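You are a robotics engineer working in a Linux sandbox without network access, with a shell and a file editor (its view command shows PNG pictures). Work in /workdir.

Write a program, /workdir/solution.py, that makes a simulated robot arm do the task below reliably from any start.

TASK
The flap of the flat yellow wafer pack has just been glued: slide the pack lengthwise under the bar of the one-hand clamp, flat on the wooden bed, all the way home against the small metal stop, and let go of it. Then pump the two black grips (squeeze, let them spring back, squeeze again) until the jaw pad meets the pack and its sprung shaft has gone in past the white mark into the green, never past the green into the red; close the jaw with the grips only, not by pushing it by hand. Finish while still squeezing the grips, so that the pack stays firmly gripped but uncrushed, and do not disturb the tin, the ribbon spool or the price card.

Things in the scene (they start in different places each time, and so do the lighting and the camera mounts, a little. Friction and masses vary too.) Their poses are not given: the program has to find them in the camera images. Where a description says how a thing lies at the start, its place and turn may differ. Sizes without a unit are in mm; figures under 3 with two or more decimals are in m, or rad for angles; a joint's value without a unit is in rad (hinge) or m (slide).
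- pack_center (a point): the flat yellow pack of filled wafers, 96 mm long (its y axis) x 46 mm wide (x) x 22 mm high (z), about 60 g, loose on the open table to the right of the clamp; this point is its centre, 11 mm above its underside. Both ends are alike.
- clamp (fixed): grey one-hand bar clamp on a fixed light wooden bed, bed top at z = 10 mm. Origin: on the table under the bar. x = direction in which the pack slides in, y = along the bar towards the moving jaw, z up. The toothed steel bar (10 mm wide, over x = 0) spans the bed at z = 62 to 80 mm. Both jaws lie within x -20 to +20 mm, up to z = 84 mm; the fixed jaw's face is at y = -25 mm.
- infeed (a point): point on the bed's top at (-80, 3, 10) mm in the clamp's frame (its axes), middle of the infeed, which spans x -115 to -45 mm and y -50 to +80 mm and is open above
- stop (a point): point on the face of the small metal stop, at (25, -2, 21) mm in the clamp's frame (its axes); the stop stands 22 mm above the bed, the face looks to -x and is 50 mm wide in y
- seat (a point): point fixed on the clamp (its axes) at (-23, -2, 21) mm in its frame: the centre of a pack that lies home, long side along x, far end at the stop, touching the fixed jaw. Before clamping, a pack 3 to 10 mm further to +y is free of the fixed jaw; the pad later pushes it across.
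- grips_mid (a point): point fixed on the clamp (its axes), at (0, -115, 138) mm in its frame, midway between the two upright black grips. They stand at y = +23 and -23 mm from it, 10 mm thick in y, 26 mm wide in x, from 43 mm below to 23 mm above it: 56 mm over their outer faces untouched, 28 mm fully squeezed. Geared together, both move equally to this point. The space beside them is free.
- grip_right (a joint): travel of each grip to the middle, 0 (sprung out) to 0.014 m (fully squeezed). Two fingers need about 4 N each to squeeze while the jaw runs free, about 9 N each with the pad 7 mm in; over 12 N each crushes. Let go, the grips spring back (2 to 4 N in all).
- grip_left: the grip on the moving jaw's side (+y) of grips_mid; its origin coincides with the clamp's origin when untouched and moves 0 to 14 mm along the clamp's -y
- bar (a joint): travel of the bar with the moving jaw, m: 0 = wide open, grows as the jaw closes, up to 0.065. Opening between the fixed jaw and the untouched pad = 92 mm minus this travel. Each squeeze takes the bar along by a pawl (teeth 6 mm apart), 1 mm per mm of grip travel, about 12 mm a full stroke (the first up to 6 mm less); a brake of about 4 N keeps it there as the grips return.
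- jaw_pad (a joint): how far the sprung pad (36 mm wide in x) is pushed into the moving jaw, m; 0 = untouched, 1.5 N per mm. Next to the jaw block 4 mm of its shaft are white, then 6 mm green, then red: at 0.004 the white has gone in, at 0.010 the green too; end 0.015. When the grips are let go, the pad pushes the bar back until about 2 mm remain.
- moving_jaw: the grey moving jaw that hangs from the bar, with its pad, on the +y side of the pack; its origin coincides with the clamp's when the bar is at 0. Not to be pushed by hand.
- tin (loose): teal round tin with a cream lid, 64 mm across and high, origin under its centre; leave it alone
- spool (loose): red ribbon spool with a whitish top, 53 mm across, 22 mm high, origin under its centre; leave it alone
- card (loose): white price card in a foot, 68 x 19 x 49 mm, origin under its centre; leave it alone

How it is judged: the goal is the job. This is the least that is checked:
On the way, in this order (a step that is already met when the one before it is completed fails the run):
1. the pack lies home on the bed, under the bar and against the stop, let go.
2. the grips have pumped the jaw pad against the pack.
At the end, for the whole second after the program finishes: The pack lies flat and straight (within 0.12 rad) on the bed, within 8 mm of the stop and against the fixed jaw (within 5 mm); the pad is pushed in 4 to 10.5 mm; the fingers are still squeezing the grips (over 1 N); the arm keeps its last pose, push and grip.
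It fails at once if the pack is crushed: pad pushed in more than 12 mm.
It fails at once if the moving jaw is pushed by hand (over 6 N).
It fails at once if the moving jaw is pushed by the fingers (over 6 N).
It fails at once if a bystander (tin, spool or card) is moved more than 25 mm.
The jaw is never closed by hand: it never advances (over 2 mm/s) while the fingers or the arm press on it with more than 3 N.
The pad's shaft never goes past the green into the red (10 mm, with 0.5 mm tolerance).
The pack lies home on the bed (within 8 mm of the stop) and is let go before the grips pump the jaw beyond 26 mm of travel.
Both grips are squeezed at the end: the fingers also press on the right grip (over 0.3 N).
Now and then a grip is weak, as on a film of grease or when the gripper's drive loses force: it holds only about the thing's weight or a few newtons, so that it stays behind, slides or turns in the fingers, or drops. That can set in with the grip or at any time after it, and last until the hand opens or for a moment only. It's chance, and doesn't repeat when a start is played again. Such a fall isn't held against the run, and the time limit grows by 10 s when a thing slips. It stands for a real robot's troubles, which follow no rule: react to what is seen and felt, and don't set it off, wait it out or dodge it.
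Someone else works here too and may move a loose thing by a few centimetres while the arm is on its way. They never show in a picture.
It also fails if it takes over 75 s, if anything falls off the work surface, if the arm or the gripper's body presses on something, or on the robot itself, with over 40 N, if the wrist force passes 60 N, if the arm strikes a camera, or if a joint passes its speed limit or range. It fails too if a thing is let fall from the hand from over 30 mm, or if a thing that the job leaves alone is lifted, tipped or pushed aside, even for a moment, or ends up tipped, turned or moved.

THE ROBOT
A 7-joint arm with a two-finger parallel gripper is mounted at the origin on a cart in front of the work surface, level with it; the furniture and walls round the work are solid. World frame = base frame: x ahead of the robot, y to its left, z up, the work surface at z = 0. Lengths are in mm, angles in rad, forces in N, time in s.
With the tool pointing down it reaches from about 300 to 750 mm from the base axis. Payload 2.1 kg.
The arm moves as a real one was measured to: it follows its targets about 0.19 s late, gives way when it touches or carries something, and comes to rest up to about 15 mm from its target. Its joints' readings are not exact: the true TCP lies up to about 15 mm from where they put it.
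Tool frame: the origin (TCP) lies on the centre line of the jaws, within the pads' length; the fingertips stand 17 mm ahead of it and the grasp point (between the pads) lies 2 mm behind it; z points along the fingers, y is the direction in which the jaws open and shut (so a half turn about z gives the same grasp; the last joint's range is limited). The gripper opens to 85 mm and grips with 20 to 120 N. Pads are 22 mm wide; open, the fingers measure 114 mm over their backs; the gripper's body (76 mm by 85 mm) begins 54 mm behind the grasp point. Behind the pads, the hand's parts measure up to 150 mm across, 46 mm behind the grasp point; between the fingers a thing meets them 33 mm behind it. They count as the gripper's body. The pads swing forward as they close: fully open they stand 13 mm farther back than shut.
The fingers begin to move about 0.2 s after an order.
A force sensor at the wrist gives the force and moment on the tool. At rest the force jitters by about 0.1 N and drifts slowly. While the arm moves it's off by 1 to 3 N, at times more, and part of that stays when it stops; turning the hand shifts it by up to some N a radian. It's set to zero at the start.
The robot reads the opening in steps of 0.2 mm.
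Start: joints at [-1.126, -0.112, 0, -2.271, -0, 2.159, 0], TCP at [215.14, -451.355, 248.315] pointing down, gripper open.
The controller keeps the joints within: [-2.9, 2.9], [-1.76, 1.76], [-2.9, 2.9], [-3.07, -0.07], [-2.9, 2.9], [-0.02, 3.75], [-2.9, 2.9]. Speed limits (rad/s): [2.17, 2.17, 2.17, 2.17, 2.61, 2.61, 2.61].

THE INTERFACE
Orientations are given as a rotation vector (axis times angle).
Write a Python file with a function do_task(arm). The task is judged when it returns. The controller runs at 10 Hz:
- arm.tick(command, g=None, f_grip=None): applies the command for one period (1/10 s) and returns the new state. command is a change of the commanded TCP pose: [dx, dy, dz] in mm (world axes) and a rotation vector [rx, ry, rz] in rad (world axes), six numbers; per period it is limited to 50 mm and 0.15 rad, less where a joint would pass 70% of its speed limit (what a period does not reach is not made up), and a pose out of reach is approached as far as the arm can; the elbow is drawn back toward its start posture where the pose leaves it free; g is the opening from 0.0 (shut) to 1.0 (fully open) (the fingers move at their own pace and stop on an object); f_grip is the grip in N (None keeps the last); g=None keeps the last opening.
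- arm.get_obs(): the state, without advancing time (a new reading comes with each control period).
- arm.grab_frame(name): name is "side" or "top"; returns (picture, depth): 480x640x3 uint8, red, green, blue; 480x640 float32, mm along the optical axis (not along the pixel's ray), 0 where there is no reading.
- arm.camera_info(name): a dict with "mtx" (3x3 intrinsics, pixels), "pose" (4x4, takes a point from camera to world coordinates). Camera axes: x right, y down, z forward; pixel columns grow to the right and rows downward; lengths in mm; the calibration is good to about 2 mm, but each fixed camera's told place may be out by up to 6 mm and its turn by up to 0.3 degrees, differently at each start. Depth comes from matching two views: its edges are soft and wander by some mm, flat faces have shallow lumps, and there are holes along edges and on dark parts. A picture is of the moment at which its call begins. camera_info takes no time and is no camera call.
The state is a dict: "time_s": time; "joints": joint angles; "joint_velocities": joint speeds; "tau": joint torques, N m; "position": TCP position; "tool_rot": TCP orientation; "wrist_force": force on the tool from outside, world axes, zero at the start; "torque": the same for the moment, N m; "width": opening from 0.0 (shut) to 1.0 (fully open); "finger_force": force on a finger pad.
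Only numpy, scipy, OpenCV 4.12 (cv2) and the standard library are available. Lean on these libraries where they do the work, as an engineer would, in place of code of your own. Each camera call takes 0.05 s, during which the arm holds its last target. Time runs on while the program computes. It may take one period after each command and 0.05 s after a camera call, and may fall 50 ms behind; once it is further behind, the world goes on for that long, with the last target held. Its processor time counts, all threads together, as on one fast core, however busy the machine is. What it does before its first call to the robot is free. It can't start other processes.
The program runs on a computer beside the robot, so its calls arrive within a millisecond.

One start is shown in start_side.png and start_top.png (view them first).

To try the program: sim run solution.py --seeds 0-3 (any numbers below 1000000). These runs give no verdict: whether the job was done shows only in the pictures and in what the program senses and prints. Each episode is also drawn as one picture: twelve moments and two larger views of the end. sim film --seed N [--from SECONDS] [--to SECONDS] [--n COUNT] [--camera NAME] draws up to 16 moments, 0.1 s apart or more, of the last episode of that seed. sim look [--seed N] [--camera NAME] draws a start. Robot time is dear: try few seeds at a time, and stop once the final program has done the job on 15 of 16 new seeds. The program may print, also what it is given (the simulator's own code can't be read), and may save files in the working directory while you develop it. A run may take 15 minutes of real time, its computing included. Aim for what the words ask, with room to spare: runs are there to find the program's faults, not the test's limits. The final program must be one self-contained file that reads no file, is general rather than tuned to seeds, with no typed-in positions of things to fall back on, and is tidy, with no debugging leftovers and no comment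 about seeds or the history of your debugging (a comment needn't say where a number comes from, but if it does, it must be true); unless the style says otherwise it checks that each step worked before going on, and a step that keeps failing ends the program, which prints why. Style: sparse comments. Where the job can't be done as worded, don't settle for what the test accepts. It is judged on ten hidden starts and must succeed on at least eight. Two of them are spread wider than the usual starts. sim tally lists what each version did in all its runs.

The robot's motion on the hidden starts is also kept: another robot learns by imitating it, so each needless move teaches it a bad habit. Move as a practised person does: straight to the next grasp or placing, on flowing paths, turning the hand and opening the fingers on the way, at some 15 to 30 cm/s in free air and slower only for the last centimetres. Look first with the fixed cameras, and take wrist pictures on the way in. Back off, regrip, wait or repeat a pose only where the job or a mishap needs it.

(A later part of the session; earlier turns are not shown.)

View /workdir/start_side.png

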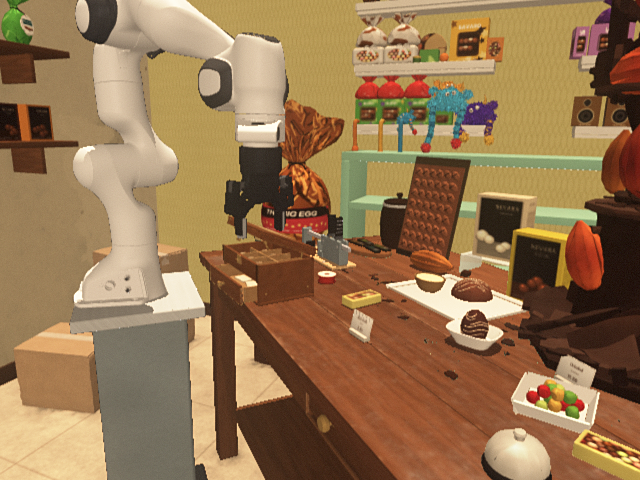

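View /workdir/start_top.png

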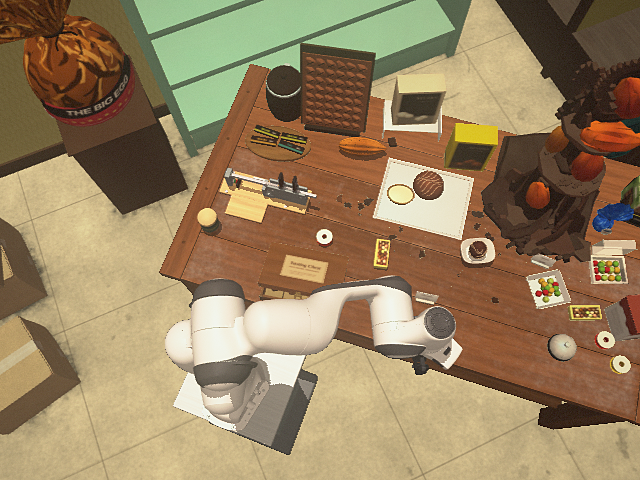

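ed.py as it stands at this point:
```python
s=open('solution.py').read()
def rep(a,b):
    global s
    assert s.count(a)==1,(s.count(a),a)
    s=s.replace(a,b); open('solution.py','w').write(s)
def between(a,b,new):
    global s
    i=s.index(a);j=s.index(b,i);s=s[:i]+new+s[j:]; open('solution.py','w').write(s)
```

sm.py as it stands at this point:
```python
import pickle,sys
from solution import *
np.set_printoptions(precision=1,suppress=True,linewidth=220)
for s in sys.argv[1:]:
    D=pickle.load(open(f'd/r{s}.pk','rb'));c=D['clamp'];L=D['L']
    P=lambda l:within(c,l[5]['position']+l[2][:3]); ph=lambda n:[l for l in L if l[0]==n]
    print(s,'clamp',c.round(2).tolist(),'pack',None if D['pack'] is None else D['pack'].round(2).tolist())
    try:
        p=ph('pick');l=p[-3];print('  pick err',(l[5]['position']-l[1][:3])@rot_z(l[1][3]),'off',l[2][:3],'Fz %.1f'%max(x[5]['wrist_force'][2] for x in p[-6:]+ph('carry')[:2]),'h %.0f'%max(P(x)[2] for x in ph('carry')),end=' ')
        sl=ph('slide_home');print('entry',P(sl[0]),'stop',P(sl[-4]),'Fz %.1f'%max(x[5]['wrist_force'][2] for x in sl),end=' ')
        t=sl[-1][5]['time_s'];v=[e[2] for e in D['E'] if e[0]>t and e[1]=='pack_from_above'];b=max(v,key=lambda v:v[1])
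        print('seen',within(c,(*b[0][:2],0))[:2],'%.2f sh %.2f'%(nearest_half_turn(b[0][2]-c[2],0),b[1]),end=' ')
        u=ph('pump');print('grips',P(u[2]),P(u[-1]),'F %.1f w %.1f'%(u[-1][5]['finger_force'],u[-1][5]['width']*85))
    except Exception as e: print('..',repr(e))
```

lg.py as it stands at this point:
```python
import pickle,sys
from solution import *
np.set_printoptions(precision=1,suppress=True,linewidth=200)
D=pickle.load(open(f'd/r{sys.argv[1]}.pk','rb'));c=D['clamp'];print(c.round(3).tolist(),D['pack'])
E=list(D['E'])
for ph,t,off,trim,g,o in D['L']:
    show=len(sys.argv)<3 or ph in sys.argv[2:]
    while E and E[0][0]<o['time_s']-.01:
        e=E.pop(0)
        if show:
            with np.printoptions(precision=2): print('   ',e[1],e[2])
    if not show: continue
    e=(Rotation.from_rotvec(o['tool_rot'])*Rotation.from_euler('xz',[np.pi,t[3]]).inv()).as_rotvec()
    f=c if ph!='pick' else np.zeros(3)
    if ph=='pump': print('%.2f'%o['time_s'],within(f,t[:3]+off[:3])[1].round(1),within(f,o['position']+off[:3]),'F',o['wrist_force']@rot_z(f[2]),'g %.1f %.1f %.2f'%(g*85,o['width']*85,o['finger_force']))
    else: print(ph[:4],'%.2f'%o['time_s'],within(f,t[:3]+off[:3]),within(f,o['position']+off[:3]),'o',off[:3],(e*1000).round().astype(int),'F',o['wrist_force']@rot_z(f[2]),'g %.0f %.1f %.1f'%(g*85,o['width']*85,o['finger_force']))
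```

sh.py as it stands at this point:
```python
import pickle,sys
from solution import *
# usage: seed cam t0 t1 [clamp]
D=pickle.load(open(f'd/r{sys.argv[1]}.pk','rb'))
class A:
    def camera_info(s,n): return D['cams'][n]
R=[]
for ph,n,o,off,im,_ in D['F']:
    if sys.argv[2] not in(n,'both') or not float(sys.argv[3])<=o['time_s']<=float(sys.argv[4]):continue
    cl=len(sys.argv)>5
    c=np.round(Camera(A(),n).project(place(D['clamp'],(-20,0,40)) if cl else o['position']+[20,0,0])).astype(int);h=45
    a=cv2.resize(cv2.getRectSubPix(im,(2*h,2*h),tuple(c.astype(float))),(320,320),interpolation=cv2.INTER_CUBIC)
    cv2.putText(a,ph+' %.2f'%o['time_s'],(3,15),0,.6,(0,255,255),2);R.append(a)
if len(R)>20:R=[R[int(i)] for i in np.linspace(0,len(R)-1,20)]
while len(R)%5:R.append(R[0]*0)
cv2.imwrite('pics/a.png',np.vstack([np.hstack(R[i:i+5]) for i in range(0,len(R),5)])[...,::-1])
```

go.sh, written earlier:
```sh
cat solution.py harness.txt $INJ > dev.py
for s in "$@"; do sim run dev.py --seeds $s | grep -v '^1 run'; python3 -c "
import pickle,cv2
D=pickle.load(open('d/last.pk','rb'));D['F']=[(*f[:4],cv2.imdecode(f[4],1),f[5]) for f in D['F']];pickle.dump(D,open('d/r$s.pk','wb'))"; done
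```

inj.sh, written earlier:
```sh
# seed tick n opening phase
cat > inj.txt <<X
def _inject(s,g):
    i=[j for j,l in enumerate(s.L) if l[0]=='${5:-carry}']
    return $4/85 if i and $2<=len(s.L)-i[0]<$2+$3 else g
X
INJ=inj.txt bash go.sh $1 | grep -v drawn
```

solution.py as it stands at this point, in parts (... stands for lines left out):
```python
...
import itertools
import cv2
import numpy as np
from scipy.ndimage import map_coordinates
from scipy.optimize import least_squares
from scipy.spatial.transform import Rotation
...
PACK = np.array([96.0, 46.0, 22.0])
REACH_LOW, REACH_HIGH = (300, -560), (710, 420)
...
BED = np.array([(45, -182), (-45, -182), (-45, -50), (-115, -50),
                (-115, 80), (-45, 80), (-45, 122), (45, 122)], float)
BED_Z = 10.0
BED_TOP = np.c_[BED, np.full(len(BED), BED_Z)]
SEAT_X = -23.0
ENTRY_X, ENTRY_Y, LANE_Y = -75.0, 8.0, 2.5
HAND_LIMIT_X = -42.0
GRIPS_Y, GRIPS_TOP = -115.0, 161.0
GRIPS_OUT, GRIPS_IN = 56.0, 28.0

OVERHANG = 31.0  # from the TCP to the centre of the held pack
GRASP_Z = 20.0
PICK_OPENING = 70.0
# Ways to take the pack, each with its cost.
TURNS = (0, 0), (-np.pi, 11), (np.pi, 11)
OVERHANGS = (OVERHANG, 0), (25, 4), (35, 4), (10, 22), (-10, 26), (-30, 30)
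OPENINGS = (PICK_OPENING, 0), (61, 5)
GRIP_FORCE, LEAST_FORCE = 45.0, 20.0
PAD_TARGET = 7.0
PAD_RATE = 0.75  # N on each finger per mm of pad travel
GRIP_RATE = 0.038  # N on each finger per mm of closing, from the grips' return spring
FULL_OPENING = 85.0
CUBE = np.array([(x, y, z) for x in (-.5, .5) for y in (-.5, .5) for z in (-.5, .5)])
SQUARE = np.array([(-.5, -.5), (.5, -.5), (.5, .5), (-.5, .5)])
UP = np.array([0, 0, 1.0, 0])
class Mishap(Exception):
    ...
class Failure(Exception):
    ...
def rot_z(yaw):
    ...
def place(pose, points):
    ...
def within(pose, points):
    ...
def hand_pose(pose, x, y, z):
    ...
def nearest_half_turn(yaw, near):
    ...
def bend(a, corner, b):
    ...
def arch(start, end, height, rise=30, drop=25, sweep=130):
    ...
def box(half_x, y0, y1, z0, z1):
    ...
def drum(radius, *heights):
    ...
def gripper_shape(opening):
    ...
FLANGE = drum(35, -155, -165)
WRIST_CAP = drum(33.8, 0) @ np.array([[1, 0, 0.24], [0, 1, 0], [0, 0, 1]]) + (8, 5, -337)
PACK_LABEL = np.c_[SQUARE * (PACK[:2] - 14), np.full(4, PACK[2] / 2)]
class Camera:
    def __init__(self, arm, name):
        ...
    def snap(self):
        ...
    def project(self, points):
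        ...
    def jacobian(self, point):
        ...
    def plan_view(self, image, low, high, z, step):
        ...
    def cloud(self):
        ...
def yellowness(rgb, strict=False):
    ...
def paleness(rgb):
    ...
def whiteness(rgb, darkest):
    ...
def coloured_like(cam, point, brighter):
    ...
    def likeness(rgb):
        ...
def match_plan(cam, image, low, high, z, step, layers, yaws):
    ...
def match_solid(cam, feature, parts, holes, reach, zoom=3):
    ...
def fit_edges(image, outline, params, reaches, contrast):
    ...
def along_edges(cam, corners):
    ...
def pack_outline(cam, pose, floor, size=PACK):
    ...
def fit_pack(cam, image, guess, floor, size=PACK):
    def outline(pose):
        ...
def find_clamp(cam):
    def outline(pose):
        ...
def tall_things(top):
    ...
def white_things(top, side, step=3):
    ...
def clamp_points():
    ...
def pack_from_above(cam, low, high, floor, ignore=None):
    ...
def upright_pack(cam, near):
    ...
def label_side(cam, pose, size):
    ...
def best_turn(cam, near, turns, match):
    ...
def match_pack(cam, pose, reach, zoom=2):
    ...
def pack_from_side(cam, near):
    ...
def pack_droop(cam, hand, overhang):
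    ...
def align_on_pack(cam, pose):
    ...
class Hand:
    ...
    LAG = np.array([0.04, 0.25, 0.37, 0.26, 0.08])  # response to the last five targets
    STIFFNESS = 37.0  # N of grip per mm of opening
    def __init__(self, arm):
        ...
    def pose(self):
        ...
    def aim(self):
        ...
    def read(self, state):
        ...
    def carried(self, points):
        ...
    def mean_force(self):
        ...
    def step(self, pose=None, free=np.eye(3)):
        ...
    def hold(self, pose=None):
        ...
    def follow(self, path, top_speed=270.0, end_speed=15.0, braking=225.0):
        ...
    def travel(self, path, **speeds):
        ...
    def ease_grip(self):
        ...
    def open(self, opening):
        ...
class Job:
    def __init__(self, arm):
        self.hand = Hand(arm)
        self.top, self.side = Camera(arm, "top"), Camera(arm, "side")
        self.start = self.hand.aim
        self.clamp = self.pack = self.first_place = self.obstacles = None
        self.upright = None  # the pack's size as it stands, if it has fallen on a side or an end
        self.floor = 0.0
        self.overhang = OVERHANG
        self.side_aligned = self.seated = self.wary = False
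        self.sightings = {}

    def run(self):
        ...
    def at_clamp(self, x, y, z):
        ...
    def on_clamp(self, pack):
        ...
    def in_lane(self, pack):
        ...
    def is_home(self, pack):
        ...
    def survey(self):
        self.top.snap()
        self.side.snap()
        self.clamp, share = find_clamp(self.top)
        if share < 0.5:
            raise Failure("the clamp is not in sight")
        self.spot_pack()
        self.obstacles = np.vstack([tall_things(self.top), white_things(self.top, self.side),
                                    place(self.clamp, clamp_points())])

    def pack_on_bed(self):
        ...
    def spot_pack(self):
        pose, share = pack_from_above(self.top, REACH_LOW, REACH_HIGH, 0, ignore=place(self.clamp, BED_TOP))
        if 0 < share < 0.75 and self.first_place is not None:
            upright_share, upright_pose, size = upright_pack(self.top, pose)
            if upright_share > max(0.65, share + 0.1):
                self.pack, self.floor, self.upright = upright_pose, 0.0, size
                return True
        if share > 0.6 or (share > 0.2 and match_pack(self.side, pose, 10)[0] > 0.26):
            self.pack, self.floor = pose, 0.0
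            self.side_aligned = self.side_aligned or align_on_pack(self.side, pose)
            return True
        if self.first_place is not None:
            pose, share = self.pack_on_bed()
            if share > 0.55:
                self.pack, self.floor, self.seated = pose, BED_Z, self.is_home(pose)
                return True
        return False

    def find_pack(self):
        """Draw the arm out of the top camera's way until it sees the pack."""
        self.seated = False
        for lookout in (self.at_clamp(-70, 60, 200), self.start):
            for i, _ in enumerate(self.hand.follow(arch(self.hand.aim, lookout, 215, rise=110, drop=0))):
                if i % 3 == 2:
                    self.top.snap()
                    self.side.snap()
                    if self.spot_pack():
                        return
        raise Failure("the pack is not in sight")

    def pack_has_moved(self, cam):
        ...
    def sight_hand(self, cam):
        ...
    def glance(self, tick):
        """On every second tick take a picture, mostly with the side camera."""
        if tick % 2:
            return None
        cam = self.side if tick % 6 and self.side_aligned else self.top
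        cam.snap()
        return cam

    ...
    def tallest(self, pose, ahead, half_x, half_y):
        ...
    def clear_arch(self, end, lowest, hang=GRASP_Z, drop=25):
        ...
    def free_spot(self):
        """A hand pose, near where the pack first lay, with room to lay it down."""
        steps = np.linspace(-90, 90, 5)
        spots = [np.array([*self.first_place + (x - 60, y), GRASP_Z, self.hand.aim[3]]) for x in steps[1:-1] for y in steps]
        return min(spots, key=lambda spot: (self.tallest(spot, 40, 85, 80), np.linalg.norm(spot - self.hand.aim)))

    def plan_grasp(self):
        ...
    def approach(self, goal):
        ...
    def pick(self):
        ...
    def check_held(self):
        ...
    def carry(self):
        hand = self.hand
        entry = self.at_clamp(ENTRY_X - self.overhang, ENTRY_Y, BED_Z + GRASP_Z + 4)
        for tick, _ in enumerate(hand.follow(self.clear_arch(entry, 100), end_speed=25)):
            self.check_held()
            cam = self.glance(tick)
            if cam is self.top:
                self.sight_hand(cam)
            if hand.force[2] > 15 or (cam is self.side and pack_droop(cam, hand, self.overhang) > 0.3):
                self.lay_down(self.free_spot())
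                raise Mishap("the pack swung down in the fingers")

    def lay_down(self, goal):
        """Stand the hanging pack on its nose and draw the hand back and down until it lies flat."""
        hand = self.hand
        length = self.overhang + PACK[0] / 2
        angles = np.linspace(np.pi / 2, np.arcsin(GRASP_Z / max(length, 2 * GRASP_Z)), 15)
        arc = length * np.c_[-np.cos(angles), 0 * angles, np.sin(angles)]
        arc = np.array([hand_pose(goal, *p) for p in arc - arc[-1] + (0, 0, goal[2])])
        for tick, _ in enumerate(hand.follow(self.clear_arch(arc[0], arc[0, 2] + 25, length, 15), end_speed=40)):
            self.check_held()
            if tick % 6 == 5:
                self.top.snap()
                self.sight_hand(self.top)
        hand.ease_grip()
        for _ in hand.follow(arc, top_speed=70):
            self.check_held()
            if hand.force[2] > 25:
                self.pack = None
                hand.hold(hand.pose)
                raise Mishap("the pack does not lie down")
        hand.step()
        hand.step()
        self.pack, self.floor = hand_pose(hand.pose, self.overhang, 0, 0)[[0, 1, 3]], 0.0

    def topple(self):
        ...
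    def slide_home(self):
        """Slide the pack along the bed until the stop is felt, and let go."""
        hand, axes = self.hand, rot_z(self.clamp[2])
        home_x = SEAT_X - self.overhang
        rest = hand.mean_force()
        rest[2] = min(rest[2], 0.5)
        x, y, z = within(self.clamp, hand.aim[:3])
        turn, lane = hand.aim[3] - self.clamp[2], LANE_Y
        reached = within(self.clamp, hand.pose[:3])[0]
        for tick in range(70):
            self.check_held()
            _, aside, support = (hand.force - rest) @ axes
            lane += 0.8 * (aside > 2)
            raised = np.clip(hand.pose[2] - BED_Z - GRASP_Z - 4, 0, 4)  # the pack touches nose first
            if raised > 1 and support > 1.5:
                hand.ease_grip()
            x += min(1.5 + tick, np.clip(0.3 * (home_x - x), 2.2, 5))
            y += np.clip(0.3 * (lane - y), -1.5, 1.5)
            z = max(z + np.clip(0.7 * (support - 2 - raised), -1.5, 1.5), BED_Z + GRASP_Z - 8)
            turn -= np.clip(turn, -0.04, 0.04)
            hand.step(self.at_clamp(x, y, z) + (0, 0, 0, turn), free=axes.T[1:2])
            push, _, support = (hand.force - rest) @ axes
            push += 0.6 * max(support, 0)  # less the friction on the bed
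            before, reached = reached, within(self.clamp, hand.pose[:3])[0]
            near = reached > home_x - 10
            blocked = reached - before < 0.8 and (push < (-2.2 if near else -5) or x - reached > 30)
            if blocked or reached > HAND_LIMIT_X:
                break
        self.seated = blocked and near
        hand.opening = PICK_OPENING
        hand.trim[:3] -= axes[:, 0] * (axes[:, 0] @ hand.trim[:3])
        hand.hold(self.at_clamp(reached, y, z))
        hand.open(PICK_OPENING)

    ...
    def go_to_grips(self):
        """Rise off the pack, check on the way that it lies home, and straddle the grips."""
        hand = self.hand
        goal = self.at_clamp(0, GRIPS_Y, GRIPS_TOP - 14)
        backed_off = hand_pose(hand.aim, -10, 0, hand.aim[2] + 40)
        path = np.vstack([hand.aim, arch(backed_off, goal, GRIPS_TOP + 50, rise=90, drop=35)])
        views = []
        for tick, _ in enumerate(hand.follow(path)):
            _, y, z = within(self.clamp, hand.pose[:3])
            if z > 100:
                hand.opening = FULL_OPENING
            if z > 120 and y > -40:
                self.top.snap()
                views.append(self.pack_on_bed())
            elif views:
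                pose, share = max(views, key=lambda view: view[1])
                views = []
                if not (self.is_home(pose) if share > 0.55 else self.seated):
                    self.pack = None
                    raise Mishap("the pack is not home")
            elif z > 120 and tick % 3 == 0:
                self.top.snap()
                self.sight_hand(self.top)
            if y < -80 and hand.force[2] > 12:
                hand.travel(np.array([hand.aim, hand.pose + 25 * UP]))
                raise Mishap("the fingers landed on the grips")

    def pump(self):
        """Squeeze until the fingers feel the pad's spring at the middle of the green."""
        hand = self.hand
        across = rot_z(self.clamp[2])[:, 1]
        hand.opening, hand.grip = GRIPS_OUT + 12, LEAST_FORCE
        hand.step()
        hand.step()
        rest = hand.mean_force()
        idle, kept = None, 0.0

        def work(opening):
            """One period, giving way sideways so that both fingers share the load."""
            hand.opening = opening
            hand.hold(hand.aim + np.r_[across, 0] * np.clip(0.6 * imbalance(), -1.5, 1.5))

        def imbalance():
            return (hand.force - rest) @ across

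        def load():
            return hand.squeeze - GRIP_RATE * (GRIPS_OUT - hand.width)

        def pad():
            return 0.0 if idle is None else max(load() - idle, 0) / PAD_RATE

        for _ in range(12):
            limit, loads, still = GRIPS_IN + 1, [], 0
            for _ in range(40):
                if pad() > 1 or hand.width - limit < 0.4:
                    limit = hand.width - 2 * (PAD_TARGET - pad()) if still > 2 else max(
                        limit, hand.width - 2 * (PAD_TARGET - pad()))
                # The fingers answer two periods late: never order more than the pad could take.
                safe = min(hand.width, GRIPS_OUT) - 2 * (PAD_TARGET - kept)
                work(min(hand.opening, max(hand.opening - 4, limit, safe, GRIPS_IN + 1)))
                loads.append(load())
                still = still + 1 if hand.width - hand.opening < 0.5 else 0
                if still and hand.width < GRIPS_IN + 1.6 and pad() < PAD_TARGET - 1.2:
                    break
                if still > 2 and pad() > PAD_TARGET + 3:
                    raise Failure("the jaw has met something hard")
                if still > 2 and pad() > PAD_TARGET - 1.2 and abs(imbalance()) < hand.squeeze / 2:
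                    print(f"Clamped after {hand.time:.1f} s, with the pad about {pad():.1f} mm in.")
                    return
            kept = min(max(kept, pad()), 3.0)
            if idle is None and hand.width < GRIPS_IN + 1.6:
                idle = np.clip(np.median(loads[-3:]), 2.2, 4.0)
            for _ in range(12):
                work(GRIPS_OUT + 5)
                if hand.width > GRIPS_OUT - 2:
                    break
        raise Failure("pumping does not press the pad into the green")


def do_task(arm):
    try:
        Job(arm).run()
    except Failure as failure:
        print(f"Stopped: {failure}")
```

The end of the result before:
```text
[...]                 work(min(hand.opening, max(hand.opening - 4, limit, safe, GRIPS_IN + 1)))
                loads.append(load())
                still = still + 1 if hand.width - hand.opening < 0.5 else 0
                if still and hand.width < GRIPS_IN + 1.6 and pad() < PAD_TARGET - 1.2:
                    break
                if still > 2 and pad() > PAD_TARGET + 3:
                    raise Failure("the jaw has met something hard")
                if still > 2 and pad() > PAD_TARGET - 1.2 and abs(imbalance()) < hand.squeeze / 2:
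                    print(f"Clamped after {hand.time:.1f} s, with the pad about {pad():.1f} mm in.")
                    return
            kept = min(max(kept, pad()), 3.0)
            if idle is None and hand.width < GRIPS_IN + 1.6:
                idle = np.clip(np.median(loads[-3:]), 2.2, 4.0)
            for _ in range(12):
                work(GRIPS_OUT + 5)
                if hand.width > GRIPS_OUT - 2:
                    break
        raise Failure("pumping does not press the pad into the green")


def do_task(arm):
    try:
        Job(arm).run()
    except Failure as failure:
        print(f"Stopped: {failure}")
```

```bash
cd /workdir; python3 - <<'E'
import pickle
from solution import *
for s in (0,1,2,3,4,5,7,10,11,12,13,14,15,16,17,22,23):
    D=pickle.load(open(f'd/r{s}.pk','rb'))
    class A:
        def camera_info(s,n): return D['cams'][n]
    c=Camera(A(),'top');c.rgb,c.depth=D['F'][0][4:];P=tall_things(c);Q=within(D['clamp'],P)
    m=(P[:,1]>120)&(P[:,1]<400)&(P[:,2]<85)&(Q[:,0]<-40)&(P[:,0]>250)
    ch=Q[(P[:,2]>100)&(P[:,0]<450)&(P[:,1]<100)&(Q[:,0]>-150)]
    print(s,D['clamp'].round(2).tolist(),np.median(P[m],0).round(),np.median(Q[m],0).round(),m.sum(),'chest y',ch[:,1].max(initial=-999).round())
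E
```

```text
0 [590.02, 161.78, -0.21] [378. 285.  59.] [-235.   74.   59.] 34 chest y -188.0
1 [610.48, 267.55, 0.2] [375. 271.  60.] [-230.   48.   60.] 52 chest y -999.0
2 [548.57, 134.74, -0.18] [393. 314.  66.] [-184.  148.   66.] 64 chest y -105.0
3 [528.64, 175.27, 0.04] [377. 305.  58.] [-146.  135.   58.] 37 chest y -137.0
4 [613.17, 149.6, -0.19] [377. 264.  62.] [-255.   66.   62.] 64 chest y -280.0
5 [638.19, 203.47, -0.1] [346. 320.  55.] [-302.   86.   55.] 39 chest y -999.0
7 [612.03, 224.4, -0.12] [337. 277.  60.] [-280.   22.   60.] 58 chest y -325.0
10 [581.3, 119.1, -0.16] [379. 310.  63.] [-229.  158.   63.] 57 chest y -150.0
11 [526.43, 179.39, -0.21] [313. 312.  63.] [-235.   83.   63.] 57 chest y -156.0
12 [603.95, 219.34, -0.14] [359. 309.  60.] [-255.   56.   60.] 51 chest y -275.0
13 [632.67, 225.68, -0.1] [366. 320.  70.] [-276.   66.   70.] 54 chest y -999.0
14 [585.45, 199.99, 0.17] [393. 325.  54.] [-169.  154.   54.] 30 chest y -999.0
15 [577.5, 202.1, -0.2] [358. 288.  66.] [-232.   42.   66.] 66 chest y -185.0
16 [618.26, 113.74, -0.06] [370. 314.  60.] [-260.  184.   60.] 58 chest y -999.0
17 [619.33, 125.67, -0.06] [361. 302.  61.] [-268.  160.   61.] 53 chest y -999.0
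22 [622.0, 146.95, 0.07] [347. 281.  71.] [-265.  152.   71.] 72 chest y -999.0
23 [613.97, 160.95, -0.17] [363. 320.  60.] [-274.  113.   60.] 43 chest y -267.0
```

```bash
cd /workdir; python3 - <<'E'
from ed import *
rep('''        entry = self.at_clamp(ENTRY_X - self.overhang, ENTRY_Y, BED_Z + GRASP_Z + 4)
''','''        entry = self.at_clamp(ENTRY_X - max(self.overhang, -10), ENTRY_Y, BED_Z + GRASP_Z + 4)
        if self.tallest(entry, -30, 25, 75) > 50:  # something stands close behind the infeed
            entry = hand_pose(entry, 10, 5, entry[2])
''')
rep("0.3 * (home_x - x), 2.2, 5)","0.3 * (min(home_x, HAND_LIMIT_X - 6) - x), 2.2, 5)")
rep('''                    raise Mishap("the pack is not home")
''','''                    raise Mishap("the pack is not home")
                self.seated = True
''')
between("        steps = np.linspace(-90, 90, 5)","        return min(spots",'''        shifts = itertools.product((-105, -60, -15), np.linspace(-90, 90, 5))
        spots = [np.r_[self.first_place + shift, GRASP_Z, self.hand.aim[3]] for shift in shifts]
''')
between("    def pump(self):","def do_task",'''    def pump(self):
        pump = Pump(self.hand, rot_z(self.clamp[2])[:, 1])
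        for _ in range(10):
            if pump.squeeze():
                print(f"Clamped after {self.hand.time:.1f} s, with the pad about {pump.pad():.1f} mm in.")
                return
            pump.release()
        raise Failure("pumping does not press the pad into the green")


class Pump:
    """Works the grips by opening, and reads the pad's travel from the force on the fingers."""

    STROKE_END = GRIPS_IN + 1

    def __init__(self, hand, across):
        self.hand, self.across = hand, across
        self.idle_load = None  # with the jaw running free, felt on the first stroke
        self.kept = 0.0  # pad travel that the brake keeps between strokes
        hand.opening, hand.grip = GRIPS_OUT + 12, LEAST_FORCE
        hand.step()
        hand.step()
        self.rest = hand.mean_force()

    def load(self):
        return self.hand.squeeze - GRIP_RATE * (GRIPS_OUT - self.hand.width)

    def pad(self):
        return 0.0 if self.idle_load is None else max(self.load() - self.idle_load, 0) / PAD_RATE

    def imbalance(self):
        return (self.hand.force - self.rest) @ self.across

    def step(self, opening):
        """One period, giving way sideways so that both fingers share the load."""
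        self.hand.opening = opening
        self.hand.hold(self.hand.aim + np.r_[self.across, 0] * np.clip(0.6 * self.imbalance(), -1.5, 1.5))

    def squeeze(self):
        """One stroke. True if it ends with the pad near the middle of the green."""
        hand, limit, still = self.hand, self.STROKE_END, 0
        for _ in range(40):
            if self.pad() > 1 or still > 2:
                at_target = hand.width - 2 * (PAD_TARGET - self.pad())
                limit = max(at_target, self.STROKE_END if still > 2 else limit)
            # The fingers answer two periods late: never order more than the pad could take.
            safe = min(hand.width, GRIPS_OUT) - 2 * (PAD_TARGET - self.kept)
            self.step(min(hand.opening, max(hand.opening - 4, limit, safe)))
            still = still + 1 if hand.width - hand.opening < 0.5 else 0
            deep_enough = self.pad() > PAD_TARGET - 1.2
            if still and not deep_enough and hand.width < self.STROKE_END + 0.6:
                if self.idle_load is None:
                    self.idle_load = np.clip(self.load(), 2.2, 4.0)
                break
            if still > 2 and self.pad() > PAD_TARGET + 3:
                self.release()
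                raise Failure("the jaw has met something hard")
            if still > 2 and deep_enough and abs(self.imbalance()) < hand.squeeze / 2:
                return True
        return False

    def release(self):
        self.kept = min(max(self.kept, self.pad()), 3.0)
        for _ in range(12):
            self.step(GRIPS_OUT + 5)
            if self.hand.width > GRIPS_OUT - 2:
                return
        raise Failure("the fingers do not open")


''')
E
bash inj.sh 24 5 2 46.465;  bash inj.sh 25 3 2 60 slide_home; bash inj.sh 22 5 2 46.465; python3 sm.py 24 25 22; awk 'length>120' solution.py
```

```text
seed 24: stopped at 6.89 s: the arm or the gripper's body pressed on something with over 40 N (gripper body on pack_c0) (6.89 s)
  peaks (forces smoothed over 0.04 s; joint_speed as a share of its limit): {'wrist_N': 16.09, 'joint_speed': 0.33}; upsets: ['pack was moved 35 mm at 1.5 s']
seed 25: ran (20.2 s)
  peaks (forces smoothed over 0.04 s; joint_speed as a share of its limit): {'wrist_N': 9.05, 'joint_speed': 0.28}
  printed:
    Clamped after 18.8 s, with the pad about 6.6 mm in.
seed 22: ran (23.06 s, 0.06 s of it while the program computed)
  peaks (forces smoothed over 0.04 s; joint_speed as a share of its limit): {'wrist_N': 11.48, 'joint_speed': 0.32}
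  printed:
    At 7.5 s: the pack swung down in the fingers
    Clamped after 21.6 s, with the pad about 6.3 mm in.
24 clamp [622.0, 146.95, 0.07] pack [528.93, -134.8, 0.07]
  pick err [ 3.7 -1.5 -2.5] off [-6.5  4.6 -5.7] Fz 0.9 h 244 entry [-106.8    6.4   35.1] stop [-61.2   2.9  28.2] Fz 3.8 seen [-19.3   3.6] -0.02 sh 0.94 grips [   1.1 -114.4  149.1] [   4.8 -117.   153. ] F 8.8 w 29.3
25 clamp [593.94, 170.02, -0.06] pack [560.6, -296.05, -0.23]
  pick err [ 2.5 -1.4  0.7] off [-11.4   8.1  -7.5] Fz 2.2 h 242 entry [-109.1    5.6   35.9] stop [-40.1   2.9  29. ] Fz 13.7 seen [-19.8   4.7] 0.03 sh 0.66 grips [   0.8 -113.3  146.9] [   3.7 -114.3  151.7] F 8.5 w 40.8
22 clamp [622.0, 146.95, 0.07] pack [526.32, -130.64, 0.19]
  pick err [ 4.  -1.7 -2.9] off [-6.8  4.2 -5.9] Fz 0.8 h 243 entry [-108.9    6.3   36. ] stop [-60.6   2.7  27.5] Fz 7.0 seen [-20.2   2.9] -0.03 sh 0.94 grips [   2.  -114.2  148.9] [   5.6 -116.9  152.9] F 8.8 w 29.3
```

```bash
cd /workdir; f=$(sim film --seed 24 --from 4.0 --to 6.9 --n 16 --camera side | cut -d' ' -f2); g=$(ls -t pics/film_*_24.png | head -1); python3 - <<E
import cv2,numpy as np
im=cv2.imread('$f');R=[cv2.resize(im[r*225+80:r*225+160,c*300+125:c*300+205],None,fx=4,fy=4,interpolation=2) for r in range(4) for c in range(4)]
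e=cv2.imread('$g');R+=[cv2.resize(e[860:980,870:990],(320,320),interpolation=2)]+[R[0]*0]*3
cv2.imwrite('pics/a.png',np.vstack([np.hstack(R[i:i+5]) for i in range(0,20,5)]))
E
```

View /workdir/pics/a.png

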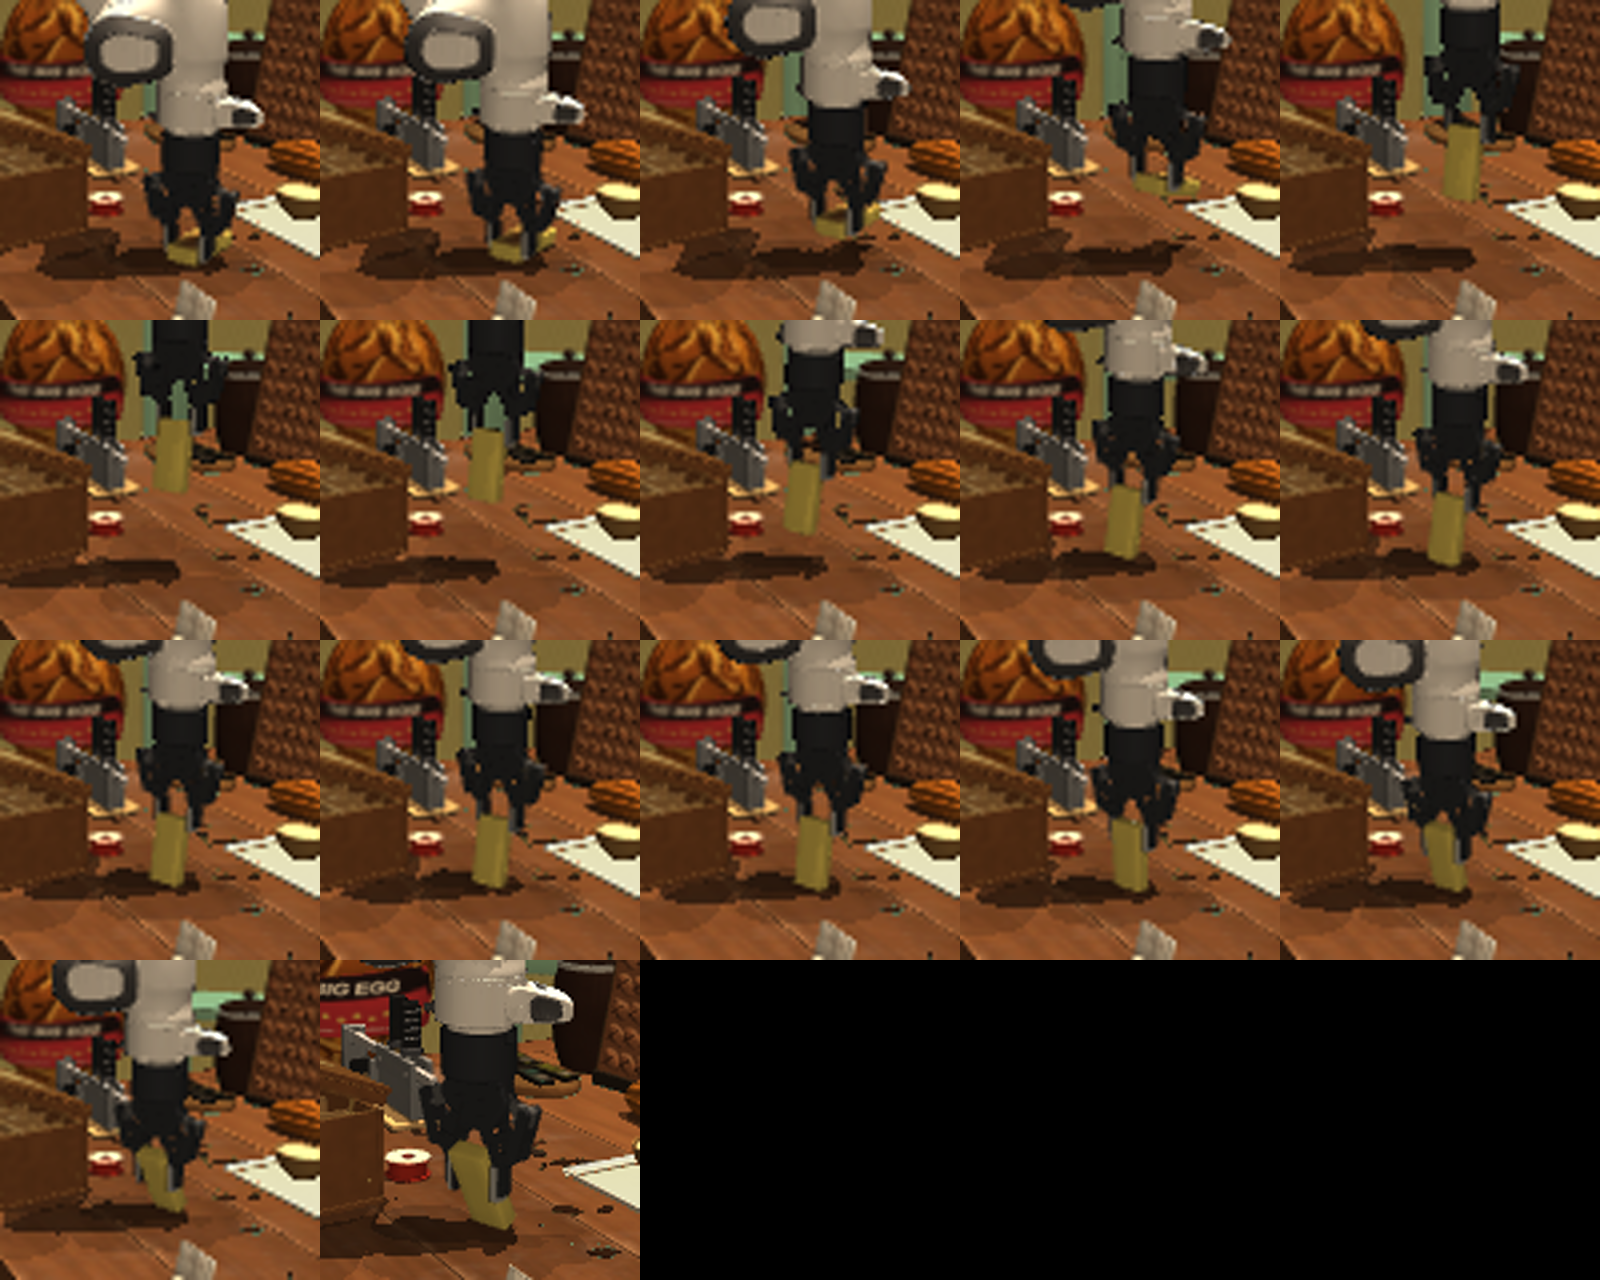

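```bash
cd /workdir; python3 - <<'E'
from ed import *
between("        length = self.overhang + PACK[0] / 2","        for tick, _ in enumerate(hand.follow(self.clear_arch(arc",'''        length = self.overhang + PACK[0] / 2 + 8
        arc = np.array([hand_pose(goal, LAY_SWEEP * (1 - np.sin(a)), 0, goal[2] + (length - GRASP_Z) * np.cos(a))
                        for a in np.linspace(0, np.pi / 2, 15)])
''')
rep("GRASP_Z = 20.0\n","GRASP_Z = 20.0\nLAY_SWEEP = 125.0  # longer than a hanging pack, so that it is dragged flat and not pushed into the hand\n")
rep("        return min(spots, key=lambda spot: (self.tallest(spot, 40, 85, 80), np.linalg.norm(spot - self.hand.aim)))",
'''        return min(spots, key=lambda spot: (np.linalg.norm(place(spot, (LAY_SWEEP, 0, 0))) > 730,
                                            self.tallest(spot, 50, 95, 75), np.linalg.norm(spot - self.hand.aim)))''')
rep("self.side if tick % 6 and self.side_aligned","self.side if tick % 6 != 2 and self.side_aligned")
rep("hand.follow(arc, top_speed=70)","hand.follow(arc, top_speed=90)")
E
bash inj.sh 24 5 2 46.465; python3 sm.py 24; python3 lg.py 24 lay_down | tr -s ' ' | tail -26; python3 lg.py 25 slide_home | tr -s ' '; bash inj.sh 26 13 1 46.5;bash inj.sh 27 20 2 46.5;  python3 sm.py 26 27
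```

```text
seed 24: ran (25.33 s, 0.08 s of it while the program computed)
  peaks (forces smoothed over 0.04 s; joint_speed as a share of its limit): {'wrist_N': 9.1, 'joint_speed': 0.38}; upsets: ['pack was moved 35 mm at 1.5 s']
  printed:
    At 4.9 s: the pack slipped out of the fingers
    Clamped after 23.9 s, with the pad about 6.6 mm in.
24 clamp [560.95, 232.46, 0.01] pack [595.64, -349.45, -0.94]
  pick err [ 0.4 -0.4  0.7] off [ -8.5  18.4 -10.5] Fz 0.3 h 241 entry [-107.3    7.7   35.6] stop [-54.4   2.9  30.1] Fz 6.7 seen [-20.3   4.5] -0.02 sh 0.83 grips [   0.4 -114.1  147.9] [   4.4 -116.5  151.9] F 8.5 w 41.0
[560.954, 232.461, 0.005] [ 595.6 -349.4 -0.9]
[593.937, 170.016, -0.058] [ 560.6 -296.1 -0.2]
slid 7.40 [-106. 5.1 32.5] [-109.1 5.6 35.9] o [-20. -1.4 -7.5] [ 2 5 -2] F [ 0. -0.3 -1. ] g 0 45.1 49.5
slid 7.50 [-103.5 4.3 31. ] [-107.1 6. 34.7] o [-20. -1.4 -7.5] [ 1 4 -2] F [-0. 0.4 -0.7] g 0 45.1 49.5
slid 7.60 [-100. 3.8 29.5] [-104.6 5.6 34. ] o [-20. -1.4 -7.5] [-1 1 -3] F [ 0.2 0.1 -1.1] g 0 45.1 49.5
slid 7.70 [-95.5 3.4 28. ] [-101.7 4.7 33.2] o [-20. -1.4 -7.5] [-3 -1 -5] F [ 0.5 -0.4 -1.1] g 60 45.1 49.5
slid 7.80 [-90.5 3.1 26.5] [-98.2 3.9 32.2] o [-20. -1.4 -7.5] [-5 -3 -8] F [-0.3 0.1 -0.7] g 60 45.1 49.5
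slid 7.90 [-85.5 2.9 25.1] [-93.5 3.4 31.2] o [-20. -1.4 -7.5] [ -6 -7 -11] F [ 0.1 -0.4 0.6] g 0 58.0 0.0
slid 8.00 [-80.5 2.8 24.5] [-88. 3.2 30.3] o [-20. -1.4 -7.5] [ -6 -11 -12] F [0.6 0.1 0.6] g 0 60.0 0.0
slid 8.10 [-75.5 2.7 24. ] [-82.3 3. 29.3] o [-20. -1.4 -7.5] [ -6 -15 -10] F [0.9 0.7 1. ] g 0 46.9 0.2
slid 8.20 [-70.5 2.7 23.7] [-75.6 3.7 31.2] o [-20. -1.4 -7.5] [ -4 -23 -6] F [ 0.2 -0. -0. ] g 0 45.1 48.8
slid 8.30 [-65.5 2.6 22.8] [-70.4 3.4 29.7] o [-20. -1.4 -7.5] [ -2 -25 -4] F [-3. -0.5 13.7] g 0 45.1 50.9
slid 8.40 [-62.1 2.6 24.3] [-64.9 3.4 30. ] o [-20. -1.4 -7.5] [ 0 -27 -2] F [-1. -0.2 4. ] g 0 45.1 49.5
slid 8.50 [-59.6 2.6 25.8] [-60.4 3.1 30.1] o [-20. -1.4 -7.5] [ 1 -23 -1] F [-0.2 -0.1 1.1] g 0 45.1 49.0
slid 8.60 [-57.4 2.5 25.6] [-56.7 2.8 30. ] o [-20. -1.4 -7.5] [ 1 -19 -1] F [-1. 0. 2.4] g 0 45.1 48.9
slid 8.70 [-55.2 2.5 26.3] [-53.6 2.6 29.6] o [-20. -1.4 -7.5] [ 2 -14 0] F [-0.1 -0.5 1.8] g 0 45.7 15.6
slid 8.80 [-53. 2.5 26.6] [-51.2 2.6 29.4] o [-20. -1.4 -7.5] [ 2 -10 0] F [-0.4 -0.4 0.8] g 0 45.9 14.5
slid 8.90 [-50.8 2.5 26.3] [-48.9 2.6 29.4] o [-20. -1.4 -7.5] [ 1 -6 1] F [ 0.2 -0.2 0.6] g 0 45.9 14.4
slid 9.00 [-48.6 2.5 25.7] [-46.7 2.7 29.3] o [-20. -1.4 -7.5] [ 1 -4 1] F [0. 0. 0.8] g 0 45.9 14.4
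slid 9.10 [-46.4 2.5 25.3] [-44.5 2.8 29.3] o [-20. -1.4 -7.5] [ 1 -2 1] F [ 0.2 -0.5 0.8] g 0 45.9 14.4
slid 9.20 [-44.2 2.5 24.9] [-42.3 2.9 29.2] o [-20. -1.4 -7.5] [ 0 -1 1] F [-0.1 -0.3 1.3] g 0 45.9 14.4
slid 9.30 [-42. 2.5 24.9] [-40.1 2.9 29. ] o [-20. -1.4 -7.5] [0 0 1] F [-0.2 -0.2 1. ] g 0 45.9 14.4
slid 9.40 [-40.1 2.5 24.9] [-37.9 3.1 29.5] o [-20. -1.4 -7.5] [0 0 0] F [-0.3 0.8 2.8] g 70 45.1 47.6
slid 9.50 [-40.1 2.5 24.9] [-38.2 3.2 29. ] o [-20. -1.4 -7.5] [0 2 0] F [ 0.6 -0.4 4.2] g 70 45.1 48.3
slid 9.60 [-40.1 2.5 24.9] [-38.8 3.5 28. ] o [-20. -1.4 -7.5] [-1 4 0] F [ 0.2 -0.1 -0. ] g 70 58.2 0.0
seed 26: ran (13.81 s, 0.06 s of it while the program computed)
  peaks (forces smoothed over 0.04 s; joint_speed as a share of its limit): {'wrist_N': 6.35, 'joint_speed': 0.29}
  printed:
    At 5.2 s: the pack slipped out of the fingers
    Stopped: the pack is not in sight
seed 27: ran (26.37 s, 0.07 s of it while the program computed)
  peaks (forces smoothed over 0.04 s; joint_speed as a share of its limit): {'wrist_N': 20.18, 'joint_speed': 0.37}; upsets: ['pack was moved 32 mm at 1.2 s']
  printed:
    At 11.4 s: the pack swung down in the fingers
    Clamped after 24.9 s, with the pad about 6.3 mm in.
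26 clamp [589.05, 151.75, 0.09] pack None
  pick err [ 2.3 -0.9  0.7] off [-10.2  11.6  -7.1] Fz 1.9 h 232 .. IndexError('list index out of range')
27 clamp [556.08, 208.27, -0.07] pack [494.04, -264.86, 0.09]
  pick err [ 0.6 -0.6 -0.6] off [-0.6  8.  -8.3] Fz 1.9 h 242 entry [-94.   15.1  37.5] stop [-53.6   3.9  30.8] Fz 6.1 seen [-21.2   3.2] 0.03 sh 0.97 grips [   1.4 -113.3  146.8] [   1.4 -112.6  152.1] F 8.8 w 29.3
```

```bash
cd /workdir; python3 lg.py 26 find_pack | grep pack_ | head -16; python3 - <<'E'
import pickle,numpy as np,cv2
from solution import *
D=pickle.load(open('d/r26.pk','rb'))
F=[f for f in D['F'] if f[0]=='find_pack']
r=lambda i:np.hstack([F[i][4][140:290,180:440],F[i+1][4][200:350,260:400]])
cv2.imwrite('pics/a.png',cv2.resize(np.vstack([r(6),r(-2)]),None,fx=4,fy=4,interpolation=2)[...,::-1])
E
```

View /workdir/pics/a.png

```text
    pack_from_above (array([459.66, -38.48,  -0.58]), np.float64(0.5694444444444444))
    pack_from_above (array([525.38, 205.15,  -1.18]), 0.0)
    pack_from_above (array([459.64, -38.57,  -0.57]), np.float64(0.5694444444444444))
    pack_from_above (array([529.38, 109.15,  -0.79]), 0.0)
    pack_from_above (array([459.7 , -38.42,  -0.58]), np.float64(0.5833333333333334))
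    pack_from_above (array([533.38, 189.15,   0.39]), 0.0)
    pack_from_above (array([459.65, -38.42,  -0.58]), np.float64(0.5833333333333334))
    pack_from_above (array([565.38, 201.15,  -1.18]), 0.0)
    pack_from_above (array([459.59, -38.47,  -0.58]), np.float64(0.5833333333333334))
    pack_from_above (array([561.38, 105.15,   1.18]), 0.0)
    pack_from_above (array([459.67, -38.52,  -0.57]), np.float64(0.5694444444444444))
    pack_from_above (array([561.38, 205.15,  -0.39]), 0.0)
    pack_from_above (array([459.63, -38.42,  -0.58]), np.float64(0.5833333333333334))
    pack_from_above (array([521.38, 173.15,   0.39]), 0.0)
    pack_from_above (array([459.53, -38.5 ,  -0.57]), np.float64(0.5833333333333334))
    pack_from_above (array([573.38, 101.15,  -1.18]), 0.0)
```

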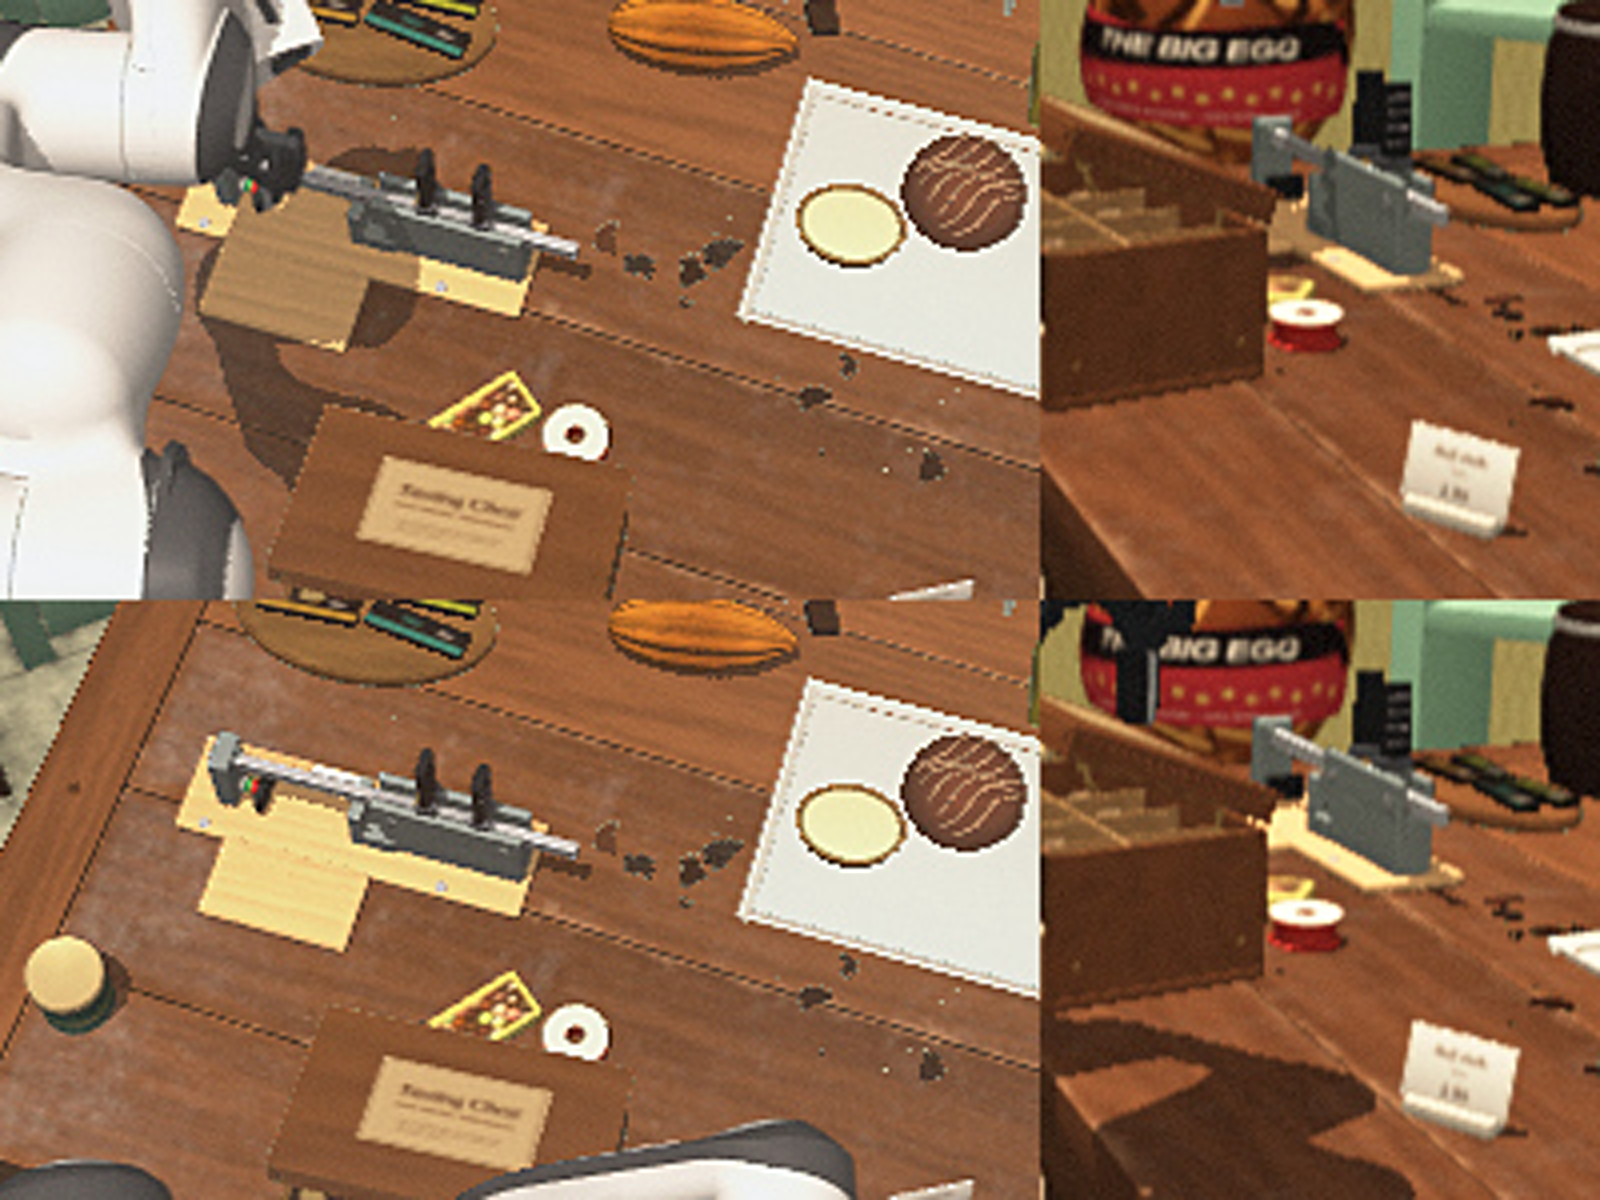

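```bash
cd /workdir; python3 - <<'E'
from ed import *
rep("        if share > 0.6 or (share > 0.2 and match_pack(self.side, pose, 10)[0] > 0.26):\n",
"""        new_here = share > 0.3 and fit_pack(self.top, self.first_view, pose, 0)[1] < share - 0.25
        if share > 0.6 or new_here or (share > 0.2 and match_pack(self.side, pose, 10)[0] > 0.26):
""")
rep("        self.spot_pack()\n        self.obstacles","        self.first_view = yellowness(self.top.rgb)\n        self.spot_pack()\n        self.obstacles")
rep("self.first_place = self.obstacles = None","self.first_place = self.first_view = self.obstacles = None")
rep("new_here = share > 0.3 and","new_here = 0.3 < share <= 0.6 and")
E
bash inj.sh 26 13 1 46.5; python3 sm.py 26; sim tally | tail -8 | cut -c1-170
cat > inj.txt <<'E'
_o2=_orig
def _orig(r):
    _o2(r); J=r.job; h=J.hand
    for _ in range(10): h.hold()
    print('after 1 s',h.squeeze,h.width)
    h.open(85); h.travel(arch(h.aim,J.at_clamp(-60,90,260),260,90,0)); J.top.snap(); p,sh=J.pack_on_bed(); print(np.round(J.on_clamp(p),3),sh)
E
INJ=inj.txt bash go.sh 28;  python3 sh.py 28 top 20 99 c
```

View /workdir/pics/a.png

```text
seed 26: ran (22.75 s, 0.05 s of it while the program computed)
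  peaks (forces smoothed over 0.04 s; joint_speed as a share of its limit): {'wrist_N': 9.25, 'joint_speed': 0.32}
  printed:
    At 5.2 s: the pack slipped out of the fingers
    Clamped after 21.3 s, with the pad about 6.4 mm in.
26 clamp [589.05, 151.75, 0.09] pack [508.58, -40.43, 0.02]
  pick err [ 1.  -0.2 -0.2] off [-13.9   7.5  -4.5] Fz 0.1 h 232 entry [-109.     7.3   36.6] stop [-52.2   0.9  31.9] Fz 2.2 seen [-19.6   1.2] -0.01 sh 0.94 grips [   1.6 -114.8  148.8] [   4.4 -117.6  152.2] F 8.4 w 41.4
version 20, dev.py: 1 runs, on seeds 22; peak wrist force 29 N, highest fall 9 mm, largest shift of a thing to be left alone 0 mm
version 21, dev.py: 2 runs, on seeds 22,24; peak wrist force 16 N, highest fall 9 mm, largest shift of a thing to be left alone 0 mm
version 22, dev.py: 1 runs, on seeds 25; peak wrist force 9 N, highest fall 0 mm, largest shift of a thing to be left alone 0 mm
version 23, dev.py: 1 runs, on seeds 24; peak wrist force 9 N, highest fall 19 mm, largest shift of a thing to be left alone 0 mm
version 24, dev.py: 1 runs, on seeds 26; peak wrist force 6 N, highest fall 168 mm, largest shift of a thing to be left alone 0 mm
version 25, dev.py: 1 runs, on seeds 27; peak wrist force 20 N, highest fall 1 mm, largest shift of a thing to be left alone 0 mm
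version 26, dev.py: 1 runs, on seeds 26; peak wrist force 9 N, highest fall 166 mm, largest shift of a thing to be left alone 0 mm
The program as it stands hasn't run.
seed 28: ran (23.9 s)
  peaks (forces smoothed over 0.04 s; joint_speed as a share of its limit): {'wrist_N': 8.47, 'joint_speed': 0.4}
  printed:
    Clamped after 18.9 s, with the pad about 6.5 mm in.
    after 1 s 8.51665511727333 41.01598360655738
    [-21.4   -0.99   0.04] 0.8857142857142857
seed 28 drawn, picture: /workdir/pics/film_47_28.png
```

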